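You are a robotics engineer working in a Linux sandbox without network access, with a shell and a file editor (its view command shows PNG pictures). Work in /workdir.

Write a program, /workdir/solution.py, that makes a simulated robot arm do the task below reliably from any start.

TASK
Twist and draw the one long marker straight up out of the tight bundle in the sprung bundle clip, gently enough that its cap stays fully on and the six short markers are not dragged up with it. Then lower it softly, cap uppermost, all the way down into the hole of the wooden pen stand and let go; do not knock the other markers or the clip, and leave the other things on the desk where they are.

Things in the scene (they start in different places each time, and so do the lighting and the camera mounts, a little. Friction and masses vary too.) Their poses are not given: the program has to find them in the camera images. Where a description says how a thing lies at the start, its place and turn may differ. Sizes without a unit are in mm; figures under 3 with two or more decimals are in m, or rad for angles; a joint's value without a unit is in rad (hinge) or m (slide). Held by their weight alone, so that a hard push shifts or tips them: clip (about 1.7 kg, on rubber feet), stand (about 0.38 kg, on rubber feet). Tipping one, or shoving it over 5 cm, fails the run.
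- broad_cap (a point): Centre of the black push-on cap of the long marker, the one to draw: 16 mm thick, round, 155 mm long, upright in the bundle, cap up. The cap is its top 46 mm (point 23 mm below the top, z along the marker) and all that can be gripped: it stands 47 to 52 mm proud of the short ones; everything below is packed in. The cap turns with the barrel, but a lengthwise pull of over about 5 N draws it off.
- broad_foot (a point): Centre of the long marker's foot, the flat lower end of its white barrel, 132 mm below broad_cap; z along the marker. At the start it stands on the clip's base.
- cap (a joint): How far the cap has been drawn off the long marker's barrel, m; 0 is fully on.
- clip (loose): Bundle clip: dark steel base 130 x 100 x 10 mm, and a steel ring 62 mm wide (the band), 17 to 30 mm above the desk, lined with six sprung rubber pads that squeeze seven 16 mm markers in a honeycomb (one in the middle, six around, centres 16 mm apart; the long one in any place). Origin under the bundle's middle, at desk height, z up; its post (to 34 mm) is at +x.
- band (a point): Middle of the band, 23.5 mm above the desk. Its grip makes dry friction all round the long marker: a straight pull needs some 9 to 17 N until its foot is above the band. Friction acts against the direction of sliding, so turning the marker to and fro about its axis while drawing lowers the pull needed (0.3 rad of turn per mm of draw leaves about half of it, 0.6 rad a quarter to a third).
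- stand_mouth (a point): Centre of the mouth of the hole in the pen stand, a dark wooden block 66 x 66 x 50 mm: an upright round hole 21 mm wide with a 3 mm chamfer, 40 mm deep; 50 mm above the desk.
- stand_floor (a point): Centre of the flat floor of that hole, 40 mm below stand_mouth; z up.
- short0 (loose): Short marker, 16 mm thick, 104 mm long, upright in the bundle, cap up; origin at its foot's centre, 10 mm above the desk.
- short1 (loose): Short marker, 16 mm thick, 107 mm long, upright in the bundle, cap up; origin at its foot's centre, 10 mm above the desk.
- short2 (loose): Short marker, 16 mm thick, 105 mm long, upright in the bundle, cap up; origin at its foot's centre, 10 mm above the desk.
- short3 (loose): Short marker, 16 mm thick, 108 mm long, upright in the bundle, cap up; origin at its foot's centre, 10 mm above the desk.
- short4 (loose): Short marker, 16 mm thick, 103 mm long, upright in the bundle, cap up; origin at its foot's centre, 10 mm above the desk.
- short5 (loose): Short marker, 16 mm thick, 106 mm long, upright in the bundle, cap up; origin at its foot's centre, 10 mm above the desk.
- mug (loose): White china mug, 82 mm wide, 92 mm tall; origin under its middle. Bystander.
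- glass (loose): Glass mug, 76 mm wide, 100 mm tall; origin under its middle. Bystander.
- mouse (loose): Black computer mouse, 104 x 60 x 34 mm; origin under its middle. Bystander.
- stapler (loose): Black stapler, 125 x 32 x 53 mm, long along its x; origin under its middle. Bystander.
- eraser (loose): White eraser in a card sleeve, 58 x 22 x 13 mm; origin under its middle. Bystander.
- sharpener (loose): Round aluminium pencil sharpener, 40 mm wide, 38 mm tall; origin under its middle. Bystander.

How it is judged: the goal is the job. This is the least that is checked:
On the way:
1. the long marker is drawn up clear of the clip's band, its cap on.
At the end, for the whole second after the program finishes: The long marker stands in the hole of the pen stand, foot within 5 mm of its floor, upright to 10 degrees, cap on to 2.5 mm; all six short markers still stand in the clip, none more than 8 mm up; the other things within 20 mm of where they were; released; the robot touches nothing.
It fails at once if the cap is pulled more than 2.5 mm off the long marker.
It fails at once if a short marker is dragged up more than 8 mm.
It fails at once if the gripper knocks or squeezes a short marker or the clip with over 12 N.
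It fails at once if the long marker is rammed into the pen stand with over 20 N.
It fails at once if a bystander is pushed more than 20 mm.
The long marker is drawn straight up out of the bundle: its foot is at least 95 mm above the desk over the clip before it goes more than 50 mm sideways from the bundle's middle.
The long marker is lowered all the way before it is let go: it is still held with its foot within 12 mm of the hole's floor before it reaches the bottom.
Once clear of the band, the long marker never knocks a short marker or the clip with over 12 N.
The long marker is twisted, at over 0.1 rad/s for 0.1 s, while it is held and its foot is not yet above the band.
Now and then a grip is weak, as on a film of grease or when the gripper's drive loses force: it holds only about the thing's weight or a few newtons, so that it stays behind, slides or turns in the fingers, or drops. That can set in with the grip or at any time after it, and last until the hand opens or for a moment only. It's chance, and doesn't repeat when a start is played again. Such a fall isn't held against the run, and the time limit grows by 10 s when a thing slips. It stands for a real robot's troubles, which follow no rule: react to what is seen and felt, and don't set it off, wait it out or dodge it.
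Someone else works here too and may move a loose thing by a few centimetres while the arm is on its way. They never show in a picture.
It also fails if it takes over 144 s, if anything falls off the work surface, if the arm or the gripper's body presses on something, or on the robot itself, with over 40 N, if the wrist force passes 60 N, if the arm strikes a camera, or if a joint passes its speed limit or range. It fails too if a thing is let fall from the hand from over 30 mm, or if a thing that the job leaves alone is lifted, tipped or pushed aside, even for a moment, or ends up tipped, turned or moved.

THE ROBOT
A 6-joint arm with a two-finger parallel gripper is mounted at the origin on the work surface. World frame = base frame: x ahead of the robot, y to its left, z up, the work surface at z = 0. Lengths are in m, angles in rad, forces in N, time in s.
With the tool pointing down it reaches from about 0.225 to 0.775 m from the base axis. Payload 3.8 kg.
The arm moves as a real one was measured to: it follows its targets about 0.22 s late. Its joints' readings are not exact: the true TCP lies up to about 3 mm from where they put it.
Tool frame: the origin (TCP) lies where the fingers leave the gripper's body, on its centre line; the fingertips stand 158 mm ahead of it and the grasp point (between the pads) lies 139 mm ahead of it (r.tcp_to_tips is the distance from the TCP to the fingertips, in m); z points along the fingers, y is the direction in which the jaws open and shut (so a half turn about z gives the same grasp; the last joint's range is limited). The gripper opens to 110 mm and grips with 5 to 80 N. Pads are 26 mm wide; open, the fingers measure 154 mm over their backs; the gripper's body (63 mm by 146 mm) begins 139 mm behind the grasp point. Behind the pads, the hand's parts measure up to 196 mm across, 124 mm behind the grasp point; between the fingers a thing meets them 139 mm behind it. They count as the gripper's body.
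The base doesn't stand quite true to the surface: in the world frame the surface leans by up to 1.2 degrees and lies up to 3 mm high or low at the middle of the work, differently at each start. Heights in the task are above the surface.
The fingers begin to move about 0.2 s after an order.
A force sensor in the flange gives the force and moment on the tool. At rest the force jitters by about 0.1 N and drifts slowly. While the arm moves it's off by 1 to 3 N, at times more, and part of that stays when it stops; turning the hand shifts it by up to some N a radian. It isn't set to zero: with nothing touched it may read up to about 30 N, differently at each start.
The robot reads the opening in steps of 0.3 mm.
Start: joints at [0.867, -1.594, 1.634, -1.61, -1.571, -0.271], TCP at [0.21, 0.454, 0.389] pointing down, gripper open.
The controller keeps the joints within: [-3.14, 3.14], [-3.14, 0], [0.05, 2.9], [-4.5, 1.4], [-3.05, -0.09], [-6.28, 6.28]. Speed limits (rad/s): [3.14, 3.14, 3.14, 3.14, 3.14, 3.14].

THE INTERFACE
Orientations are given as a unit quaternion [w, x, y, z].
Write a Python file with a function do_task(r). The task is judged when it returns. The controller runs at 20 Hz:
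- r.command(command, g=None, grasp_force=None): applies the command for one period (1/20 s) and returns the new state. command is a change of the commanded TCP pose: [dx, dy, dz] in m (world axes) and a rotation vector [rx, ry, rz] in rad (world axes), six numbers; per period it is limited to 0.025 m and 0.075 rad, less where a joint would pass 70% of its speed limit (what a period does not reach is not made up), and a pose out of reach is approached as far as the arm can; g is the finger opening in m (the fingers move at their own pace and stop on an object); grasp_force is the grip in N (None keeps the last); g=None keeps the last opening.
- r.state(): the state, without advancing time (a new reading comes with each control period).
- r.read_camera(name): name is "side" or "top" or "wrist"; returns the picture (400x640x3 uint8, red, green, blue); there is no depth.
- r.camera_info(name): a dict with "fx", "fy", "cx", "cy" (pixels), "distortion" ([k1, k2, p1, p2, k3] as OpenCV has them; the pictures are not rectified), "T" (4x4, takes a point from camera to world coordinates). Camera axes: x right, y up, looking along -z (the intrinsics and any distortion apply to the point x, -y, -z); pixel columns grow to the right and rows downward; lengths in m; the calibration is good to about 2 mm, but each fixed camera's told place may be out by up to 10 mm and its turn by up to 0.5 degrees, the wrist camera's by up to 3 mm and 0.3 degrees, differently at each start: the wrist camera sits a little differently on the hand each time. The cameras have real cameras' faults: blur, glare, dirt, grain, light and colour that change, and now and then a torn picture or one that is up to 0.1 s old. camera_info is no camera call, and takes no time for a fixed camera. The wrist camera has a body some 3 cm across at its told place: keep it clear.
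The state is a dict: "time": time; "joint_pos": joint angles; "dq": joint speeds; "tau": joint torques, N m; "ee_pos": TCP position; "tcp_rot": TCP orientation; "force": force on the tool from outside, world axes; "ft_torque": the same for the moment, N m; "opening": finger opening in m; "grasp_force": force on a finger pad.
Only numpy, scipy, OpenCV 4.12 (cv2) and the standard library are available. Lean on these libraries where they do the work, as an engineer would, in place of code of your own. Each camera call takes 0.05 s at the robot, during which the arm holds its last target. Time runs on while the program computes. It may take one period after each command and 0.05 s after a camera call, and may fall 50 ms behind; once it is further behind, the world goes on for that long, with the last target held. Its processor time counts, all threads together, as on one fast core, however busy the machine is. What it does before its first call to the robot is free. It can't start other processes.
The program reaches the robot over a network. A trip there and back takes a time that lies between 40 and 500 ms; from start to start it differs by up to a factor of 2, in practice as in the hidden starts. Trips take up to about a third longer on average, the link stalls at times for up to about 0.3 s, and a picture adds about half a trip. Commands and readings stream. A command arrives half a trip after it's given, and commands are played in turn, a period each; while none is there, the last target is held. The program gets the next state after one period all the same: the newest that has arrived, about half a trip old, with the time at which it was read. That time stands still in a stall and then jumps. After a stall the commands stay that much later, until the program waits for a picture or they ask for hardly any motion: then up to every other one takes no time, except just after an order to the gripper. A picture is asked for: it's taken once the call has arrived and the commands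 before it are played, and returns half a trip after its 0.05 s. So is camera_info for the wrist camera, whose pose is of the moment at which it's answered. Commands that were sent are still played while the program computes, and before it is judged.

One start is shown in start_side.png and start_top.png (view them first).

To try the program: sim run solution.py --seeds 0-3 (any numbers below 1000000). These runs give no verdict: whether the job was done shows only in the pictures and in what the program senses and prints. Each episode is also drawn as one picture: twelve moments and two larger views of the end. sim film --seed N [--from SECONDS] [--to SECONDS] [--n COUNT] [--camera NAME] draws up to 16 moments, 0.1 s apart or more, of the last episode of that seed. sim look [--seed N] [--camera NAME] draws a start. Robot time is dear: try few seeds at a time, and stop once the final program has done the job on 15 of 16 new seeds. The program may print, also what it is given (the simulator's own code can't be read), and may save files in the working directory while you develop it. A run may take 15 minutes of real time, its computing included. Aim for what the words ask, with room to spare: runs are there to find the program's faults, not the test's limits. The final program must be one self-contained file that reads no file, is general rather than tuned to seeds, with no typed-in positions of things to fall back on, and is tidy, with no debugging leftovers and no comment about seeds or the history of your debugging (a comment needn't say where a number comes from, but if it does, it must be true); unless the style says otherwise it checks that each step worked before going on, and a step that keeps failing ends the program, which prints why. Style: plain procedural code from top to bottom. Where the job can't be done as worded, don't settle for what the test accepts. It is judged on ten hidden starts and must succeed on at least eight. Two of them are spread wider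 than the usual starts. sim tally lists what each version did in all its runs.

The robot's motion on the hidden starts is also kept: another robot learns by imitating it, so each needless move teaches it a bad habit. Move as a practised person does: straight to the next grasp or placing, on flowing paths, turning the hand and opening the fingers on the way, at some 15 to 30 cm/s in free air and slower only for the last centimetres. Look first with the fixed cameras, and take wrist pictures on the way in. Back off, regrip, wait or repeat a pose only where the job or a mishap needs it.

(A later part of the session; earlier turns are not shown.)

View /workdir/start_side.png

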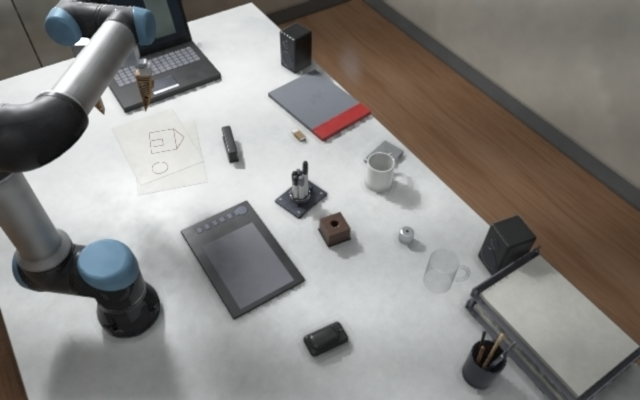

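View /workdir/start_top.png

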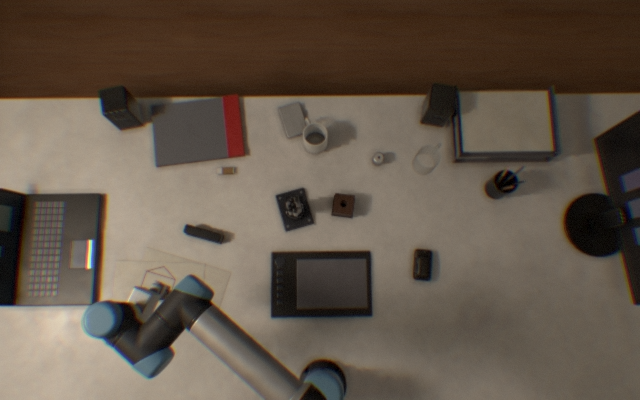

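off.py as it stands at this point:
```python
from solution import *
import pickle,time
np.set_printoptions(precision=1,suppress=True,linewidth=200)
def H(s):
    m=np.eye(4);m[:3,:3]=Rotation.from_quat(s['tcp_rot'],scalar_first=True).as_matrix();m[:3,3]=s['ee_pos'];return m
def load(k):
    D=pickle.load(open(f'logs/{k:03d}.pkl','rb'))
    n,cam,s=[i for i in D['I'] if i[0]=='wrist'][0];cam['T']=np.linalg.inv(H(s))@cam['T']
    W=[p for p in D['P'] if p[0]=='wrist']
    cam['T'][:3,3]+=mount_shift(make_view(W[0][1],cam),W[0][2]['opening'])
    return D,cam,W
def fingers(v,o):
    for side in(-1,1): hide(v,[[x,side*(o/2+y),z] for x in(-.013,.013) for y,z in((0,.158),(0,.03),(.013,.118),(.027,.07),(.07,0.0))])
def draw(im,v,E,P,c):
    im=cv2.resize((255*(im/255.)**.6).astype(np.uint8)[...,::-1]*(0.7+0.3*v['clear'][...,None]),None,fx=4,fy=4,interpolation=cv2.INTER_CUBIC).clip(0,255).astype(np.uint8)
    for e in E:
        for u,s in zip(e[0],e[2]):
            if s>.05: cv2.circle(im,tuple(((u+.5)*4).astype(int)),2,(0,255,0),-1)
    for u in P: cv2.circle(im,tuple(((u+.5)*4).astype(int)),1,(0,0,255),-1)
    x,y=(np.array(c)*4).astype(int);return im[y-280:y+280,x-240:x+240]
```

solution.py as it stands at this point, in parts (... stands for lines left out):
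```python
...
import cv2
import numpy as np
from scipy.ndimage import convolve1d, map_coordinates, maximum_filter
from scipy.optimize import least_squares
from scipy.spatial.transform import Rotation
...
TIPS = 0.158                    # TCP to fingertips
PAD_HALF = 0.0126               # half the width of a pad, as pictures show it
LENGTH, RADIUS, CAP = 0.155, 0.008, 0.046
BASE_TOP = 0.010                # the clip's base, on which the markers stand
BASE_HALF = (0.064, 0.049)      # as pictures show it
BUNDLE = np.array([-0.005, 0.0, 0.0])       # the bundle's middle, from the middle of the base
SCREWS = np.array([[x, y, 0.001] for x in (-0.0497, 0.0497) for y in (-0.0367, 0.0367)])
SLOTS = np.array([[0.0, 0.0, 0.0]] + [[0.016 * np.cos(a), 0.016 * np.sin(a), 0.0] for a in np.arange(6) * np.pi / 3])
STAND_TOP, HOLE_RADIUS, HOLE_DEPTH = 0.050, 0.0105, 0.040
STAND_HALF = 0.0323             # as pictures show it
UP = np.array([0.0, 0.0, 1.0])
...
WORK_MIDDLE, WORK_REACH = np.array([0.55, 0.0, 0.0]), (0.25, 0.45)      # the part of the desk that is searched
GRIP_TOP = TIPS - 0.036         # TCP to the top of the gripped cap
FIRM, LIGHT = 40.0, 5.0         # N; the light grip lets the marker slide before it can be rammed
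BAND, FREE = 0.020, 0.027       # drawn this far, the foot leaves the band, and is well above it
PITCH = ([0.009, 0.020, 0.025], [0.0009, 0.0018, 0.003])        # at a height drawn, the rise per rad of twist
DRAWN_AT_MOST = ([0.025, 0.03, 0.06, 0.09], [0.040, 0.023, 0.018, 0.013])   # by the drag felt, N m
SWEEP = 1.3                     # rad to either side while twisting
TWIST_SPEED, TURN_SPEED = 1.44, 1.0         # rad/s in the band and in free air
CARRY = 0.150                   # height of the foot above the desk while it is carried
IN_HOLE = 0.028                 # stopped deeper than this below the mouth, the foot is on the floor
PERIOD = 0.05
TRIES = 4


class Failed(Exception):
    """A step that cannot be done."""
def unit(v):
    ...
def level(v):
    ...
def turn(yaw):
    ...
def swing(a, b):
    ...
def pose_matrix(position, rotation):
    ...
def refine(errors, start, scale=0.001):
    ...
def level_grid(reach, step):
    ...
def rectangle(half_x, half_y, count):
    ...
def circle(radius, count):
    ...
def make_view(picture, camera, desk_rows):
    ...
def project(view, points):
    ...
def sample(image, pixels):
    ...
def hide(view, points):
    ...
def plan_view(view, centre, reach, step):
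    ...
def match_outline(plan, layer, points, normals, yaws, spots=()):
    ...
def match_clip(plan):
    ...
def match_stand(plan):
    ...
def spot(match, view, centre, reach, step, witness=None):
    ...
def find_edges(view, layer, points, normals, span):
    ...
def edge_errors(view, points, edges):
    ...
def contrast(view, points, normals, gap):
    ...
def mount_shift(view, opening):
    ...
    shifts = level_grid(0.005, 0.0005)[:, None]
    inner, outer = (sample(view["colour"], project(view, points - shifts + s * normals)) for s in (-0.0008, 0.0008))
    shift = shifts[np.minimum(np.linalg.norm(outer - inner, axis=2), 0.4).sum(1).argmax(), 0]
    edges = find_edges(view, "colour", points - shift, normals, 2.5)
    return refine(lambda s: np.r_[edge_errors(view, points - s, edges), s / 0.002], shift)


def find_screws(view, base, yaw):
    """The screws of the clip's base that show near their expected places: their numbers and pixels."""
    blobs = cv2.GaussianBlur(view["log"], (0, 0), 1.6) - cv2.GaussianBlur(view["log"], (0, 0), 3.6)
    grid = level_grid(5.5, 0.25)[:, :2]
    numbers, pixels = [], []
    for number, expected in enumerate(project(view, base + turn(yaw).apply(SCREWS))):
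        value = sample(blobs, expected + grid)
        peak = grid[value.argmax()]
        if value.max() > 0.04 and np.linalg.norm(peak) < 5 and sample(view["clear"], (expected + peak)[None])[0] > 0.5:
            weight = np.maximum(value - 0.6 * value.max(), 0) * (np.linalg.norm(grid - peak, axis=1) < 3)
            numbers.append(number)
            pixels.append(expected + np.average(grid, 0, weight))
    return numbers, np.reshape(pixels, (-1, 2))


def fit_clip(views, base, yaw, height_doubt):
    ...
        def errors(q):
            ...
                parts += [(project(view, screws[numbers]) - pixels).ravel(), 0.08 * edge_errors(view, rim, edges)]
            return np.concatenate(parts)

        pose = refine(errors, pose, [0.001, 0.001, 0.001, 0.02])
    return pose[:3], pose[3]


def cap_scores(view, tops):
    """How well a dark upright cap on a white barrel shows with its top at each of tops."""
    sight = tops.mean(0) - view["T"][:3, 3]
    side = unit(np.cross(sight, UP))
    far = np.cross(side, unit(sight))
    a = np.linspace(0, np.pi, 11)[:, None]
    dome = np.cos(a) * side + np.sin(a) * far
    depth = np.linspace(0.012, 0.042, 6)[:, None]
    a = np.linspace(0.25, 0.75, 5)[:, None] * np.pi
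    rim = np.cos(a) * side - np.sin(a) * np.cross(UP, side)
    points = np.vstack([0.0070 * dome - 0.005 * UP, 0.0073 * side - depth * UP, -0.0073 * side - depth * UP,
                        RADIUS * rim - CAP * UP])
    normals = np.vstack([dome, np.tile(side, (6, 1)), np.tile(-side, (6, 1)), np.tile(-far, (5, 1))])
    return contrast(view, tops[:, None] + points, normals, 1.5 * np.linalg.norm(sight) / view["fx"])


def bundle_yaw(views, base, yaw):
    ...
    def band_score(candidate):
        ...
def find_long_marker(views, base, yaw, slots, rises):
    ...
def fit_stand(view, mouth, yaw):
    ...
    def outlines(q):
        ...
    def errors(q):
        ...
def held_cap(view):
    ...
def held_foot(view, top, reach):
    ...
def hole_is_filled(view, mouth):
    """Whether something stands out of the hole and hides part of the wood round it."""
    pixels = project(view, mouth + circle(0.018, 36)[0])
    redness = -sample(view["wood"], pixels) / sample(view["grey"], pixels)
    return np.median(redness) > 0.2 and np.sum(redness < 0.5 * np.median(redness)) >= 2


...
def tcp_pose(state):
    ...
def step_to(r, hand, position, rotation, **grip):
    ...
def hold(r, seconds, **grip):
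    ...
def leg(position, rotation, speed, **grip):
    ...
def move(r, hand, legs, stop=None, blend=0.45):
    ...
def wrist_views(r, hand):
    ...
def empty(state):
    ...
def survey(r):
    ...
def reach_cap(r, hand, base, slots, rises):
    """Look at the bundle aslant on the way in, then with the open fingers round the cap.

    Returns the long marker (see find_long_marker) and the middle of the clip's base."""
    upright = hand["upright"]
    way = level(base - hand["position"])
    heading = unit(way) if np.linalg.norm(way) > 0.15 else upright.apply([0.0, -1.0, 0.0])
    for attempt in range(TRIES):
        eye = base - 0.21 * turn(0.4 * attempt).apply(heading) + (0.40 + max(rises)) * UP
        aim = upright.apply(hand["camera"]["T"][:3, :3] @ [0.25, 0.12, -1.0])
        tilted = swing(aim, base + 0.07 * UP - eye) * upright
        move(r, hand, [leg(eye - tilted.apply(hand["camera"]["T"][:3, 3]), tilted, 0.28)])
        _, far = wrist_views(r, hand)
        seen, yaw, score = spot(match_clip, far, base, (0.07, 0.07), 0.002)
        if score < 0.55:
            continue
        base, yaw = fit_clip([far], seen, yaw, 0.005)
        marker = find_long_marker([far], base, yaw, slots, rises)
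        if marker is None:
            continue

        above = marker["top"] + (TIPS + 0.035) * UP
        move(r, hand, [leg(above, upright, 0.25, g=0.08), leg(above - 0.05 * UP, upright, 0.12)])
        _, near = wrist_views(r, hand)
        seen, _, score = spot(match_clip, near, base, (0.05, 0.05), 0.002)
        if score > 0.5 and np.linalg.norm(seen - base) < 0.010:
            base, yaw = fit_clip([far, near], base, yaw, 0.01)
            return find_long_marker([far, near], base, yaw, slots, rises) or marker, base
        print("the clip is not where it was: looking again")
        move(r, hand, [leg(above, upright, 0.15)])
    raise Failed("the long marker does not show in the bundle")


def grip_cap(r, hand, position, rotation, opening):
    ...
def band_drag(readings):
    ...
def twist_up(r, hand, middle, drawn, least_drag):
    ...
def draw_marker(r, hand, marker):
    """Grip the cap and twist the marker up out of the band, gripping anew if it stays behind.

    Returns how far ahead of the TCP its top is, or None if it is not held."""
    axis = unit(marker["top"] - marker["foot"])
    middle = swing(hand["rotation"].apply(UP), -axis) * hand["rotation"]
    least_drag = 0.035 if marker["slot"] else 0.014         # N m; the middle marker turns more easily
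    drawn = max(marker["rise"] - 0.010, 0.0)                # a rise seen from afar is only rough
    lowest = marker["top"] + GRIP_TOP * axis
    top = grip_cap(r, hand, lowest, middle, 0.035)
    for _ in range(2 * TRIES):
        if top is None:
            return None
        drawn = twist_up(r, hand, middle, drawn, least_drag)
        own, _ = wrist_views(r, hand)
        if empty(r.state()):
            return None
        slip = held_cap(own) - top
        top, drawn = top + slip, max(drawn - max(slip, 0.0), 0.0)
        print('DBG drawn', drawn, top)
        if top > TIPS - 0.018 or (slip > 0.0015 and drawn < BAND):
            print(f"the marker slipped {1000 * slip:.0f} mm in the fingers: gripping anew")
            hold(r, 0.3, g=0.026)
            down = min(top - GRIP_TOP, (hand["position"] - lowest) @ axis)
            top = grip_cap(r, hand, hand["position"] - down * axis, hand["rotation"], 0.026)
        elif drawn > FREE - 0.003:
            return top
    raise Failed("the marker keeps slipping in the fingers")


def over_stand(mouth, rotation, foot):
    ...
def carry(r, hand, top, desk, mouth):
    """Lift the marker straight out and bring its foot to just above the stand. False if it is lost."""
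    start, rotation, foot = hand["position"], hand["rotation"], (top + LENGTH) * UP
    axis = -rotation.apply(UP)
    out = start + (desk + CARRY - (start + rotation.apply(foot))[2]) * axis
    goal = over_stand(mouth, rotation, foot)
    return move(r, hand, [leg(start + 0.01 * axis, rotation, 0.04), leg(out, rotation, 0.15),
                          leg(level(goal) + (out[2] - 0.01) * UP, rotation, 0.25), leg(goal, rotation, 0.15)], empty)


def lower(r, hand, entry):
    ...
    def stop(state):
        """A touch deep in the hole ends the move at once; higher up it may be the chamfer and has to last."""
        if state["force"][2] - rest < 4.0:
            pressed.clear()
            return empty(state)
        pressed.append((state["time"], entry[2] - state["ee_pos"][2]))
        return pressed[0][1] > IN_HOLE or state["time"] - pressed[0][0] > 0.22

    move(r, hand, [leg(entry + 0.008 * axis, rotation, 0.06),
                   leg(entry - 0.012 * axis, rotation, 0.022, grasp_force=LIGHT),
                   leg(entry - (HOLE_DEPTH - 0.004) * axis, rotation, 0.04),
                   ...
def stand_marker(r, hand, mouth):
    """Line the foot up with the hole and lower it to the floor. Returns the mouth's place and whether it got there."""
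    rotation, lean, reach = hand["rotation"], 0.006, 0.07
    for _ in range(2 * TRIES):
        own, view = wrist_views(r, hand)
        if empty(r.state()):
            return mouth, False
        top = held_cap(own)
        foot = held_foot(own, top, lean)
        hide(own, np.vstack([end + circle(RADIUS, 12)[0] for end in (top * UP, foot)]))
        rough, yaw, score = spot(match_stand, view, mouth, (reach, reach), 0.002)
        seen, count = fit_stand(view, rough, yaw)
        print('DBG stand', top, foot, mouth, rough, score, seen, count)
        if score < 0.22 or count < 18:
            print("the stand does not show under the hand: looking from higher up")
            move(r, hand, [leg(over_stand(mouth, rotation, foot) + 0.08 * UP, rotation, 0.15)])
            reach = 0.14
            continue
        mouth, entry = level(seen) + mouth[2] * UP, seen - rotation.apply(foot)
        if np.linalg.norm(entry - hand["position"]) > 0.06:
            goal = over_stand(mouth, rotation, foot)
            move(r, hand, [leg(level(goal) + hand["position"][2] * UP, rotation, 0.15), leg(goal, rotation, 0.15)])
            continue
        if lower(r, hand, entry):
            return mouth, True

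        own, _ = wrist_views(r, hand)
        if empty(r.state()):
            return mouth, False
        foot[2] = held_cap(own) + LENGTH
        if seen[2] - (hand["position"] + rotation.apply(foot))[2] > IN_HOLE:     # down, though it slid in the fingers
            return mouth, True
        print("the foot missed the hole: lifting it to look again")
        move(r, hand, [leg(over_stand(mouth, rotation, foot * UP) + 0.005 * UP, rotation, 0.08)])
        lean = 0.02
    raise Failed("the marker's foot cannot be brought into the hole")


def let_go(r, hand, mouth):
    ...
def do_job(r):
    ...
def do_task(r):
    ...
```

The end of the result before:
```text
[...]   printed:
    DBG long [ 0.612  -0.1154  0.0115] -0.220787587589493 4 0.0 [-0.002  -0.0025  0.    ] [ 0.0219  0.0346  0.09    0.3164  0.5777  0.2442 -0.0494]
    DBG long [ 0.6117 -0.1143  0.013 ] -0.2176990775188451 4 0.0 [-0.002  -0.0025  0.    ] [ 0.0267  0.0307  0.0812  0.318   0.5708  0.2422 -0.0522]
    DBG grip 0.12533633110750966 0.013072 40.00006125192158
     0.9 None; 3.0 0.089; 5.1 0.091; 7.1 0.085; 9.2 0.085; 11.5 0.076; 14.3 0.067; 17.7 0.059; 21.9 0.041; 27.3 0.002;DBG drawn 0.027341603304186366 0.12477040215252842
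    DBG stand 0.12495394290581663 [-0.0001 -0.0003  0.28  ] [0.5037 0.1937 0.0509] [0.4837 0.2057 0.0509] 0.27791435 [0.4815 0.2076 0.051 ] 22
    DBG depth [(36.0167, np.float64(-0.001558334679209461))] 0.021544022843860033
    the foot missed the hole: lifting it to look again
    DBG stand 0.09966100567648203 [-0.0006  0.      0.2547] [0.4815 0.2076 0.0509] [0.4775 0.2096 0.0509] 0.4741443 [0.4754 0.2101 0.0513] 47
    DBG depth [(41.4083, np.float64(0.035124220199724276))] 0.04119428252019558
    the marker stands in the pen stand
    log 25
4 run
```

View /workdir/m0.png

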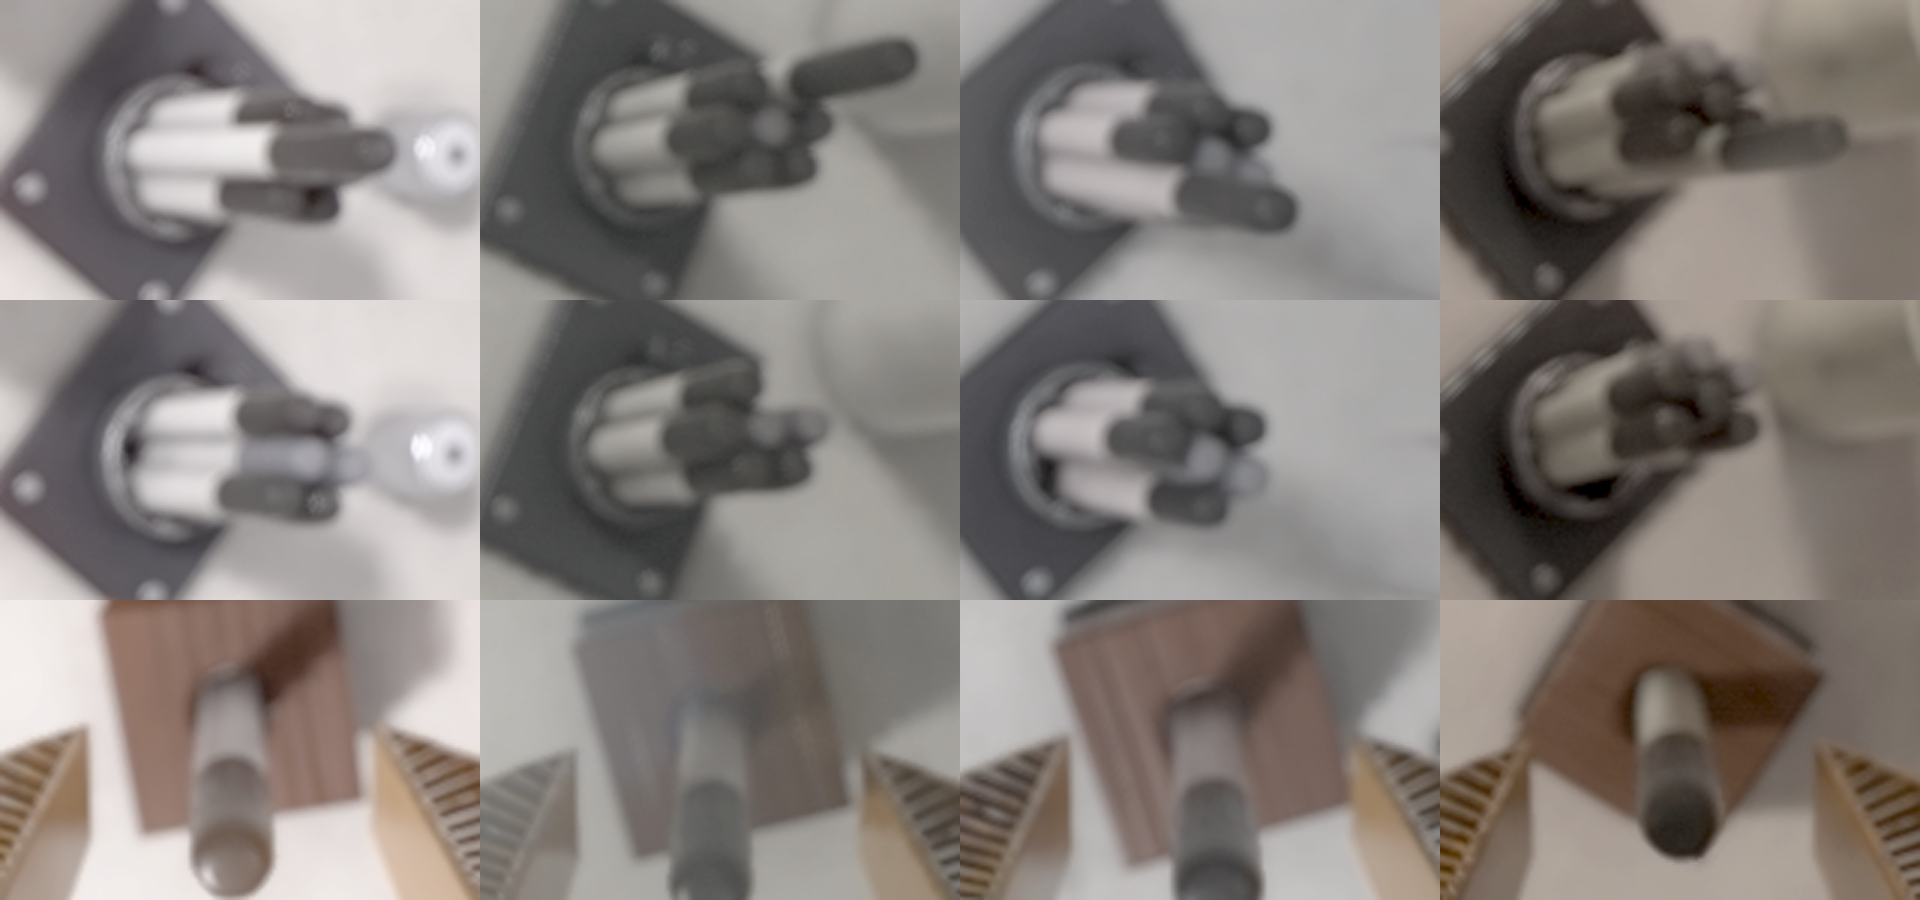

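```bash
cd /workdir; cat > t12.py <<'E'
from off import *
np.set_printoptions(precision=2,suppress=True,linewidth=250)
rows=[]
for k in (26,23,25):
    D=pickle.load(open(f'logs/{k:03d}.pkl','rb'));W=[p for p in D['P'] if p[0]=='wrist']
    n,cam,s=[i for i in D['I'] if i[0]=='wrist'][0];cam['T']=np.linalg.inv(H(s))@cam['T']
    sh=[mount_shift(make_view(w[1],cam,slice(0,220)),w[2]['opening']) for w in (W[0],W[1],W[-2],W[-1])];print(k,np.ravel(sh)*1e3)
    cam['T'][:3,3]+=sh[0]
    V=[make_view(w[1],dict(cam,T=H(w[2])@cam['T']),slice(0,220)) for w in W]
    b,y,sc=spot(match_clip,V[1],np.r_[W[1][2]['ee_pos'][:2],.01],(.04,.04),.002);print(fit_clip(V[1:2],b,y,.01)[0]*1e3,fit_clip(V[:1],b,y,.01)[0]*1e3);b,y=fit_clip(V[:2],b,y,.01);print(b*1e3)
    row=[]
    for j in (0,1,2,4):
        im=cv2.resize((255*(W[j][1][...,::-1]/255.)**.6).astype(np.uint8),None,fx=2,fy=2,interpolation=cv2.INTER_CUBIC)
        if j<2:
            for q in project(V[j],b+turn(y).apply(SCREWS)): cv2.circle(im,tuple(((q+.5)*2).astype(int)),2,(0,0,255),-1)
            for q in find_screws(V[j],b,y)[1]: cv2.circle(im,tuple(((q+.5)*2).astype(int)),6,(0,255,0),1)
        row.append(im[160:680,420:900] if j else im[160:680,460:940])
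    rows.append(np.hstack(row))
cv2.imwrite('m0.png',np.vstack(rows))
E
python3 t12.py; python3 an.py 23 26 | grep rot
```

View /workdir/m0.png

```text
26 [-0.56 -1.5   0.17 -0.63 -1.58  0.28 -0.22 -1.58  0.68 -0.88 -1.47  0.26]
[618.43 122.89  10.62] [620.86 119.9    0.82]
[618.25 122.46   8.55]
23 [ 3.11 -2.   -0.52  3.38 -1.88 -0.82  3.84 -1.72  2.13  3.04 -1.9  -0.14]
[674.17 -65.08   7.54] [675.04 -66.3    8.1 ]
[674.27 -65.02   8.71]
25 [ 1.26  2.52 -0.83  1.31  2.44 -0.34  2.22  2.56  0.28  0.85  2.52 -0.31]
[ 611.6  -114.19   11.38] [ 612.   -115.36   11.62]
[ 611.66 -114.31   13.04]
  rotating (tool x, -y) (-0.48-0.05j) fixed (0.34+0.27j) at grip (0.06-0.15j)
  rotating (tool x, -y) (0.98+0.01j) fixed (-1.24+0.96j) at grip (0.04+1.1j)
```

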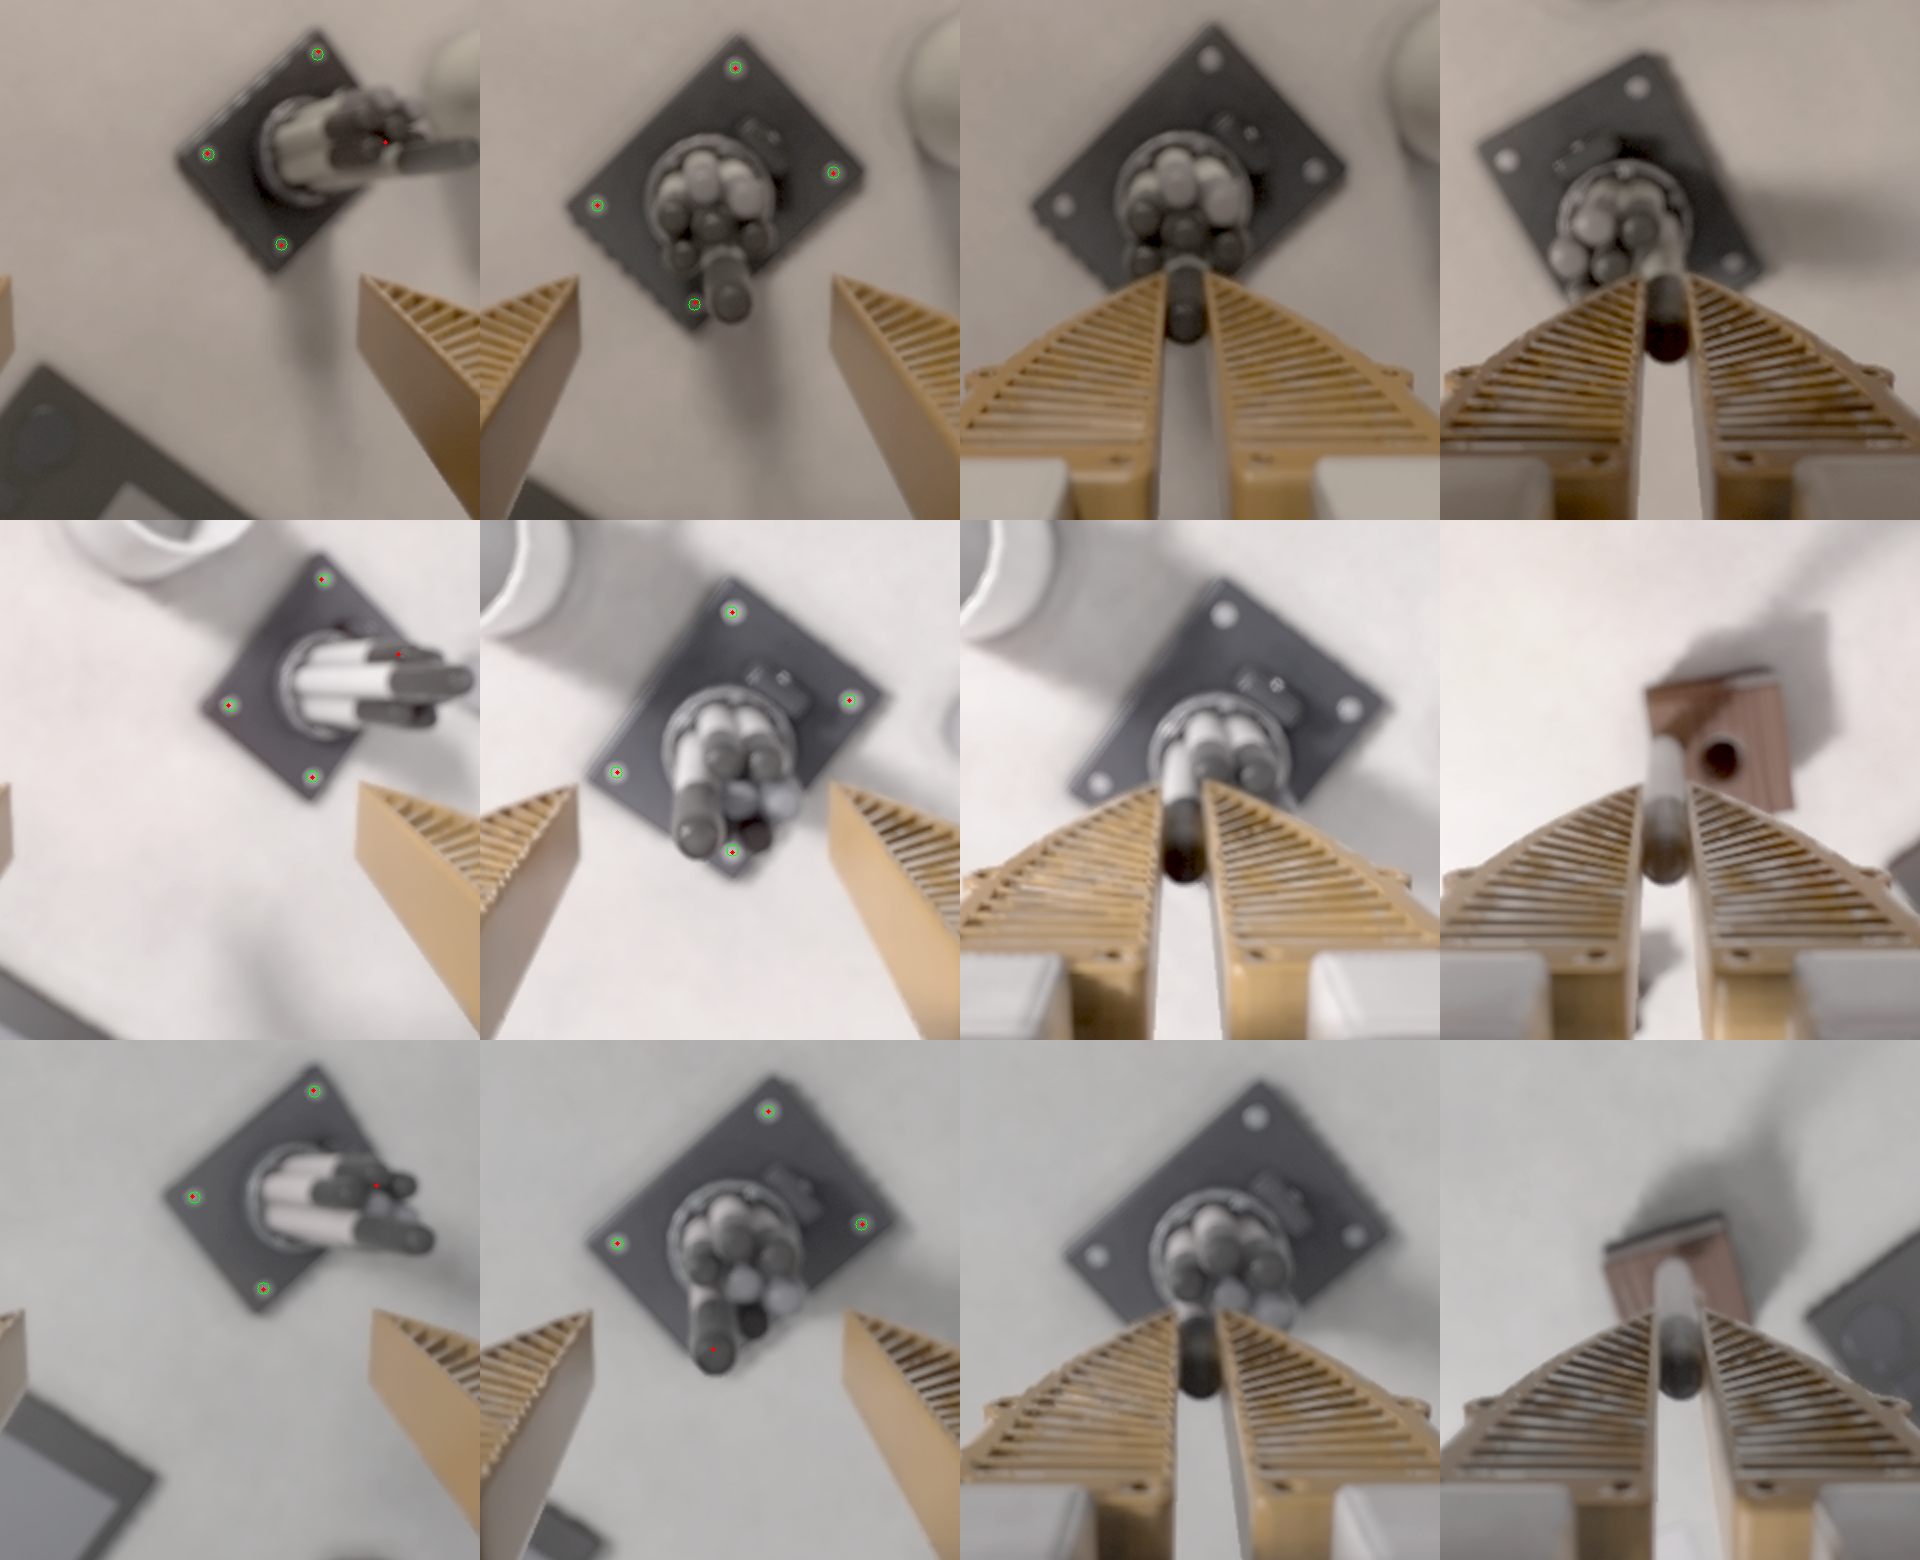

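```bash
cd /workdir; python3 - <<'E'
s=open('solution.py').read()
def rep(a,b,new):
    global s
    i=s.index(a);j=s.index(b,i) if b else len(s);s=s[:i]+new+s[j:]
def sub(a,b):
    global s
    assert a in s,a
    s=s.replace(a,b)
rep('def find_screws','def cap_scores','''def clip_marks(view, base, yaw):
    """What a view shows of the clip's base near a rough pose: its screws' numbers and pixels, and its edges."""
    blobs = cv2.GaussianBlur(view["log"], (0, 0), 1.6) - cv2.GaussianBlur(view["log"], (0, 0), 3.6)
    blobs *= view["clear"]
    sight = base - view["T"][:3, 3]
    bases = np.vstack([base + level_grid(0.009, 0.001) + dz * sight / sight[2] for dz in (-0.008, 0.0, 0.008)])
    yaws = yaw + np.radians(np.arange(-8, 8.1, 1.0))
    fits = np.array([np.tanh(sample(blobs, project(view, bases[:, None] + turn(a).apply(SCREWS))) / 0.25).sum(1)
                     for a in yaws])
    i, j = np.unravel_index(fits.argmax(), fits.shape)
    base, rotation = bases[j], turn(yaws[i])

    grid, numbers, pixels = level_grid(3.0, 0.25)[:, :2], [], []
    for number, expected in enumerate(project(view, base + rotation.apply(SCREWS))):
        value = sample(blobs, expected + grid)
        if value.max() > 0.04 and np.linalg.norm(grid[value.argmax()]) < 2:
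            numbers.append(number)
            pixels.append(expected + np.average(grid, 0, np.maximum(value - 0.7 * value.max(), 0)))
    outline, normals = rectangle(*BASE_HALF, 8)
    edges = find_edges(view, "grey", base + rotation.apply(outline), rotation.apply(normals), 3)
    return view, numbers, np.reshape(pixels, (-1, 2)), edges


def fit_clip(marks, base, yaw, height_doubt):
    """The middle of the top of the clip's base and its yaw, from its marks in one or more views."""
    def errors(q):
        screws, rim = (q[:3] + turn(q[3]).apply(points) for points in (SCREWS, rectangle(*BASE_HALF, 8)[0]))
        parts = [[0.3 * (q[2] - base[2]) / height_doubt]]
        for view, numbers, pixels, edges in marks:
            parts += [(project(view, screws[numbers]) - pixels).ravel(), 0.08 * edge_errors(view, rim, edges)]
        return np.concatenate(parts)

    scale = [0.001, 0.001, 0.001, 0.02]
    pose = refine(errors, refine(lambda q: 0.1 * errors(q), np.r_[base, yaw], scale), scale)
    return pose[:3], pose[3]


''')
sub('base, yaw = fit_clip([far], seen, yaw, 0.005)','marks = [clip_marks(far, seen, yaw)]\n        base, yaw = fit_clip(marks, seen, yaw, 0.003)')
sub('base, yaw = fit_clip([far, near], base, yaw, 0.01)','base, yaw = fit_clip(marks + [clip_marks(near, seen, yaw)], base, yaw, 0.01)')
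sub('np.linalg.norm(seen - base) < 0.010','np.linalg.norm(seen - base) < 0.012')
sub('IN_HOLE = 0.028','IN_HOLE = 0.022');sub('(HOLE_DEPTH - 0.004)','(HOLE_DEPTH - 0.006)')
sub('np.median(redness) > 0.2 and ','np.median(redness) > 0.05 and ')
sub('''        if np.linalg.norm(entry - hand["position"]) > 0.06:
            goal = over_stand(mouth, rotation, foot)
''','''        goal = over_stand(mouth, rotation, foot)
        away = np.linalg.norm(goal - hand["position"])
        if away > 0.05 or (away > 0.006 and count < 38):        # far off, or half hidden by the fingers
''')
sub('''(slip > 0.0015 and drawn < BAND):
            print(f"the marker slipped {1000 * slip:.0f} mm in the fingers: gripping anew")''','''(slip > 0.0015 and drawn < BAND):
            print("the cap has slipped in the fingers: gripping anew")''')
open('solution.py','w').write(s)
E
cat > t13.py <<'E'
from off import *
import solution,io,contextlib
np.set_printoptions(precision=1,suppress=True,linewidth=250)
rng=np.random.default_rng(0)
for k in range(3,27):
    D=pickle.load(open(f'logs/{k:03d}.pkl','rb'));W=[p for p in D['P'] if p[0]=='wrist']
    n,cam,s=[i for i in D['I'] if i[0]=='wrist'][0];cam['T']=np.linalg.inv(H(s))@cam['T']
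    cam['T'][:3,3]+=mount_shift(make_view(W[0][1],cam,slice(0,220)),W[0][2]['opening'])
    V=[]
    for w in W[:2]:
        v=make_view(w[1],cam,slice(0,220));fingers(v,w[2]['opening']);V.append(dict(v,T=H(w[2])@cam['T']))
    o=[];t=time.time()
    for rep in range(3):
        seen,y,sc=spot(match_clip,V[0],np.r_[W[1][2]['ee_pos'][:2]+rng.uniform(-.02,.02,2),.01],(.07,.07),.002)
        m=[clip_marks(V[0],seen,y)];b1,y=fit_clip(m,seen,y,.003)
        s2,_,sc2=spot(match_clip,V[1],b1,(.05,.05),.002);m.append(clip_marks(V[1],s2,y));b,y=fit_clip(m,b1,y,.01)
        with contextlib.redirect_stdout(io.StringIO()): mk=find_long_marker(V,b,y,range(7),[0.])
        o.append(mk['top'])
    res=max(np.abs(project(v,(b+turn(y).apply(SCREWS))[n])-p).max() for v,n,p,e in m)
    print(k,round(sc,2),'coarse err',(seen-b)*1e3,'far',(b1-b)*1e3,b*1e3,[len(x[1]) for x in m],round(res,1),mk['slot'],(mk['top']-mk['foot'])[:2]*1e3,'spread',np.ptp(o,axis=0)*1e3,round((time.time()-t)/3,2))
E
python3 t13.py
```

```text
3 1.09 coarse err [-3.2 -2.3  1.5] far [-0.2 -2.  -1.9] [616.7 -61.7   8.5] [4, 4] 2.0 6 [-1. -3.] spread [0.1 0.1 0.1] 0.23
4 0.95 coarse err [-0.1  0.5 -3. ] far [-0.5 -2.1 -2. ] [573.1 -93.2  13. ] [1, 4] 0.5 6 [ 1. -1.] spread [0.1 0.  0.1] 0.22
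5 1.08 coarse err [-1.3 -1.3 -0.1] far [ 0.1 -1.  -1.3] [ 631.3 -115.1   10.1] [3, 4] 0.6 0 [-1.5 -4. ] spread [0. 0. 0.] 0.19
6 1.15 coarse err [-0.8  0.4  1. ] far [ 2.  -1.9 -3.8] [560.7 259.8   9. ] [4, 3] 1.7 6 [ 1.5 -1.5] spread [0.4 0.  0.2] 0.21
7 1.05 coarse err [-1.7 -1.3 -5.8] far [ 0.5 -2.3 -3.4] [ 650.9 -257.8   15.8] [4, 4] 1.3 0 [-1.  0.] spread [0.4 0.3 0.5] 0.2
8 0.92 coarse err [-3.1 -1.1  2.8] far [-0.6 -1.7 -0.3] [590.2  95.3   7.2] [4, 4] 3.2 0 [ 0.  -1.5] spread [0.  0.  0.1] 0.22
9 1.02 coarse err [ 0.1 -2.6 -0.8] far [-0.2 -0.9 -0.3] [559.6  88.8  10.8] [2, 4] 0.9 2 [ 3.  -2.5] spread [0.1 0.  0.1] 0.19
10 1.08 coarse err [-1.   0.8  1.4] far [ 0.1 -0.7 -1.1] [601.6 -53.8   8.6] [4, 4] 0.6 3 [-0.5 -2.5] spread [0. 0. 0.] 0.23
11 0.97 coarse err [-2.5  1.7  3.9] far [ 0.  -0.4 -0.4] [550.3 142.7   6.1] [3, 2] 3.2 3 [ 1.5 -2.5] spread [0.1 0.  0.2] 0.23
12 1.14 coarse err [-1.8 -0.2 -0.8] far [-0.  -0.4 -0.9] [ 583.3 -171.9   10.8] [4, 4] 1.4 2 [-1.5 -1.5] spread [0. 0. 0.] 0.19
13 1.11 coarse err [-0.2 -0.6 -0.5] far [ 0.  -1.7 -2.1] [ 552.9 -142.7   10.5] [4, 4] 1.3 6 [ 0.5 -1.5] spread [0.1 0.  0.1] 0.21
14 1.01 coarse err [ 0.1 -1.2 -7. ] far [-0.1 -2.3 -4.2] [ 466.5 -302.2   17. ] [3, 4] 1.3 1 [-0.5  0. ] spread [0.  0.  0.1] 0.2
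15 1.05 coarse err [-2.2 -2.9 -6.4] far [ 1.5 -2.3 -5.6] [610.8 185.8  16.4] [1, 4] 1.5 0 [-1.5 -3. ] spread [1.4 0.8 1.9] 0.21
16 0.93 coarse err [-3.2 -2.5 -1.9] far [-2.9  4.1 14. ] [ 620.1 -217.2   11.9] [2, 2] 3.4 6 [-3.5 -1.5] spread [0.6 1.1 2.3] 0.22
17 0.99 coarse err [-1.9  0.5 -0.1] far [-0.1 -2.1 -2.5] [ 519.3 -222.6   10.1] [2, 4] 0.8 1 [-2.5 -2.5] spread [0.  0.  0.1] 0.21
18 1.09 coarse err [ 0.7 -1.2 -4.1] far [ 0.1 -0.9 -1.2] [ 665.  -240.2   14.1] [4, 4] 0.5 4 [-2.  0.] spread [0.6 0.6 0.4] 0.2
19 1.15 coarse err [-1.7 -1.5 -0.5] far [-0.1 -1.7 -1.5] [490.7 249.2  10.5] [4, 4] 2.1 6 [2. 0.] spread [0. 0. 0.] 0.19
20 1.1 coarse err [0.5 1.  0.9] far [-0.  -0.4 -0.5] [ 539.2 -197.7    9.1] [4, 3] 0.7 6 [ 1.  -0.5] spread [0. 0. 0.] 0.19
21 1.1 coarse err [-0.3 -0.1  0.7] far [ 0.1 -0.9 -1.3] [ 539.3 -197.9    9.3] [4, 3] 0.9 6 [ 1.  -0.5] spread [0. 0. 0.] 0.18
22 0.95 coarse err [-1.5 -1.7  1.9] far [-0.  -2.8 -0.5] [590.1  95.3   8.1] [4, 4] 3.3 0 [ 0. -2.] spread [0.1 0.  0.3] 0.2
23 0.92 coarse err [-1.5 -0.8  0.8] far [ 0.1 -0.7  0.5] [674.4 -64.9   9.2] [3, 4] 1.3 3 [ 0.5 -3.5] spread [0.  0.  0.2] 0.19
24 1.02 coarse err [-4.   1.2  6.3] far [-0.4 -0.8  0.7] [633.   75.9   3.7] [3, 3] 1.2 1 [ 2.  -1.5] spread [0.  0.  0.1] 0.21
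25 0.92 coarse err [-1.3 -3.9 -1.8] far [ 0.6 -2.2 -2.7] [ 611.5 -114.4   11.8] [2, 3] 1.0 4 [-1.5 -3. ] spread [0.4 0.5 0.9] 0.2
26 1.11 coarse err [-3.4 -1.6  0.2] far [-2.1 -2.8 -0.7] [618.3 122.4   9.8] [1, 4] 0.7 5 [ 1.  -0.5] spread [0. 0. 0.] 0.21
```

```bash
cd /workdir; python3 - <<'E'
s=open('solution.py').read()
def sub(a,b):
    global s
    assert a in s,a
    s=s.replace(a,b)
sub('''    blobs = cv2.GaussianBlur(view["log"], (0, 0), 1.6) - cv2.GaussianBlur(view["log"], (0, 0), 3.6)
    blobs *= view["clear"]
''','''    smooth = cv2.GaussianBlur(view["log"], (0, 0), 1.4)
    ring = cv2.circle(np.zeros((13, 13), np.uint8), (6, 6), 6, 1)
    blobs = np.maximum(smooth - cv2.dilate(smooth, ring), 0) * view["clear"]        # brighter than all round
''')
sub('''        value = sample(blobs, expected + grid)
        if value.max() > 0.04 and np.linalg.norm(grid[value.argmax()]) < 2:
            numbers.append(number)
            pixels.append(expected + np.average(grid, 0, np.maximum(value - 0.7 * value.max(), 0)))
''','''        value, strength = sample(smooth, expected + grid), sample(blobs, expected + grid).max()
        if strength > 0.08:
            numbers.append(number)
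            pixels.append(expected + np.average(grid, 0, np.maximum(value - value.max() + 0.3 * strength, 0)))
''')
sub('level_grid(3.0, 0.25)','level_grid(3.5, 0.25)')
open('solution.py','w').write(s)
E
python3 t13.py
```

```text
3 1.09 coarse err [-3.2 -2.6  1.6] far [-0.8 -0.8  0.3] [616.7 -61.5   8.4] [3, 4] 1.0 6 [-1.  -3.5] spread [0. 0. 0.] 0.16
4 0.95 coarse err [ 0.1  0.6 -1.5] far [-0.7 -0.6 -0.1] [572.9 -93.3  11.5] [3, 4] 0.8 6 [ 2. -2.] spread [0. 0. 0.] 0.15
5 1.08 coarse err [-1.5 -1.4 -0.6] far [-0.6 -0.2  0.6] [ 631.5 -115.    10.6] [3, 4] 0.6 0 [-2. -4.] spread [0. 0. 0.] 0.17
6 1.15 coarse err [-0.8  0.4 -0.8] far [ 0.5 -1.  -1.4] [560.7 259.8  10.8] [3, 3] 1.4 6 [ 0.5 -1. ] spread [0. 0. 0.] 0.2
7 1.05 coarse err [-1.8 -1.6 -6.1] far [-0.5 -0.5  0.4] [ 651.  -257.5   16.1] [4, 4] 0.8 0 [-1.5  0. ] spread [0. 0. 0.] 0.2
8 0.92 coarse err [-3.3 -1.3  1.5] far [-1.6 -1.   1.5] [590.4  95.5   8.5] [3, 4] 1.4 0 [-1. -1.] spread [0. 0. 0.] 0.21
9 1.02 coarse err [ 0.4 -2.5 -1.3] far [ 0.3 -0.6 -1.4] [559.3  88.7  11.3] [3, 3] 0.9 2 [ 2.5 -2.5] spread [0. 0. 0.] 0.19
10 1.08 coarse err [-1.   0.6  0.8] far [-0.4 -0.2  0.3] [601.6 -53.6   9.2] [4, 4] 0.7 3 [-1. -2.] spread [0. 0. 0.] 0.18
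11 0.97 coarse err [-2.1  0.2  1.1] far [-1.2 -0.2  2. ] [549.8 144.2   8.9] [3, 3] 1.5 3 [ 0.5 -3. ] spread [0. 0. 0.] 0.19
12 1.14 coarse err [-2.  -0.6 -1.6] far [-0.6 -0.1  0.4] [ 583.5 -171.5   11.6] [3, 3] 0.5 2 [-1.5 -1.5] spread [0. 0. 0.] 0.2
13 1.11 coarse err [ 0.  -0.6 -0.7] far [-0.2 -1.1 -1. ] [ 552.7 -142.7   10.7] [3, 4] 0.7 6 [ 0.5 -1.5] spread [0. 0. 0.] 0.19
14 1.01 coarse err [ 0.1 -1.1 -6.7] far [-0.1 -1.6 -2.8] [ 466.4 -302.3   16.7] [3, 4] 1.0 1 [0. 0.] spread [0. 0. 0.] 0.23
15 1.05 coarse err [-1.7 -2.6 -6. ] far [ 0.  -1.5 -1.6] [610.3 185.5  16. ] [3, 4] 1.5 0 [-1.  -2.5] spread [0.  0.5 0. ] 0.17
16 0.93 coarse err [-2.8 -2.5 -0.7] far [-0.5 -1.3 -1.1] [ 619.7 -217.2   10.7] [3, 4] 1.2 6 [-3. -2.] spread [0. 0. 0.] 0.15
17 0.99 coarse err [-2.2  0.2 -1.4] far [-0.8 -1.3 -0.5] [ 519.6 -222.3   11.4] [3, 4] 1.5 1 [-3. -2.] spread [0. 0. 0.] 0.15
18 1.09 coarse err [ 0.9 -1.6 -5.3] far [-0.2 -0.4 -0.4] [ 664.9 -239.8   15.3] [3, 4] 1.3 4 [-2.  0.] spread [0. 0. 0.] 0.16
19 1.15 coarse err [-1.8 -1.4 -1.5] far [ 0.  -1.1 -1.5] [490.7 249.2  11.5] [3, 4] 1.5 6 [1.5 0.5] spread [0. 0. 0.] 0.2
20 1.1 coarse err [ 0.6  0.7 -0.7] far [-0.4  0.3  0.6] [ 539.1 -197.4   10.7] [4, 3] 1.1 6 [1. 0.] spread [0. 0. 0.] 0.18
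21 1.1 coarse err [-0.2 -0.4 -1. ] far [-0.2 -0.3 -0.4] [ 539.1 -197.6   11. ] [4, 3] 0.8 6 [1. 0.] spread [0. 0. 0.] 0.18
22 0.95 coarse err [-2.2 -2.  -0.9] far [-1.5 -2.1 -0.2] [590.8  95.6  10.9] [3, 4] 2.2 0 [-2. -1.] spread [0.  0.  0.1] 0.21
23 0.92 coarse err [-1.5 -0.7 -0.6] far [-0.3 -0.3  0.8] [674.4 -65.   10.6] [3, 4] 1.1 3 [ 0. -3.] spread [0. 0. 0.] 0.18
24 1.02 coarse err [-3.7  0.4  4.5] far [-1.4 -0.3  1.8] [632.8  76.6   5.5] [3, 3] 1.3 1 [ 1. -1.] spread [0.  0.  0.1] 0.18
25 0.92 coarse err [-1.4 -4.  -3.5] far [-0.1 -0.7 -0.7] [ 611.7 -114.3   13.5] [3, 3] 0.5 4 [-2.5 -2. ] spread [0. 0. 0.] 0.19
26 1.11 coarse err [-3.5 -1.7  2.1] far [ 0.1 -0.2 -0.7] [618.3 122.5   7.9] [3, 3] 0.7 5 [ 2.  -1.5] spread [0.  0.  0.1] 0.19
```

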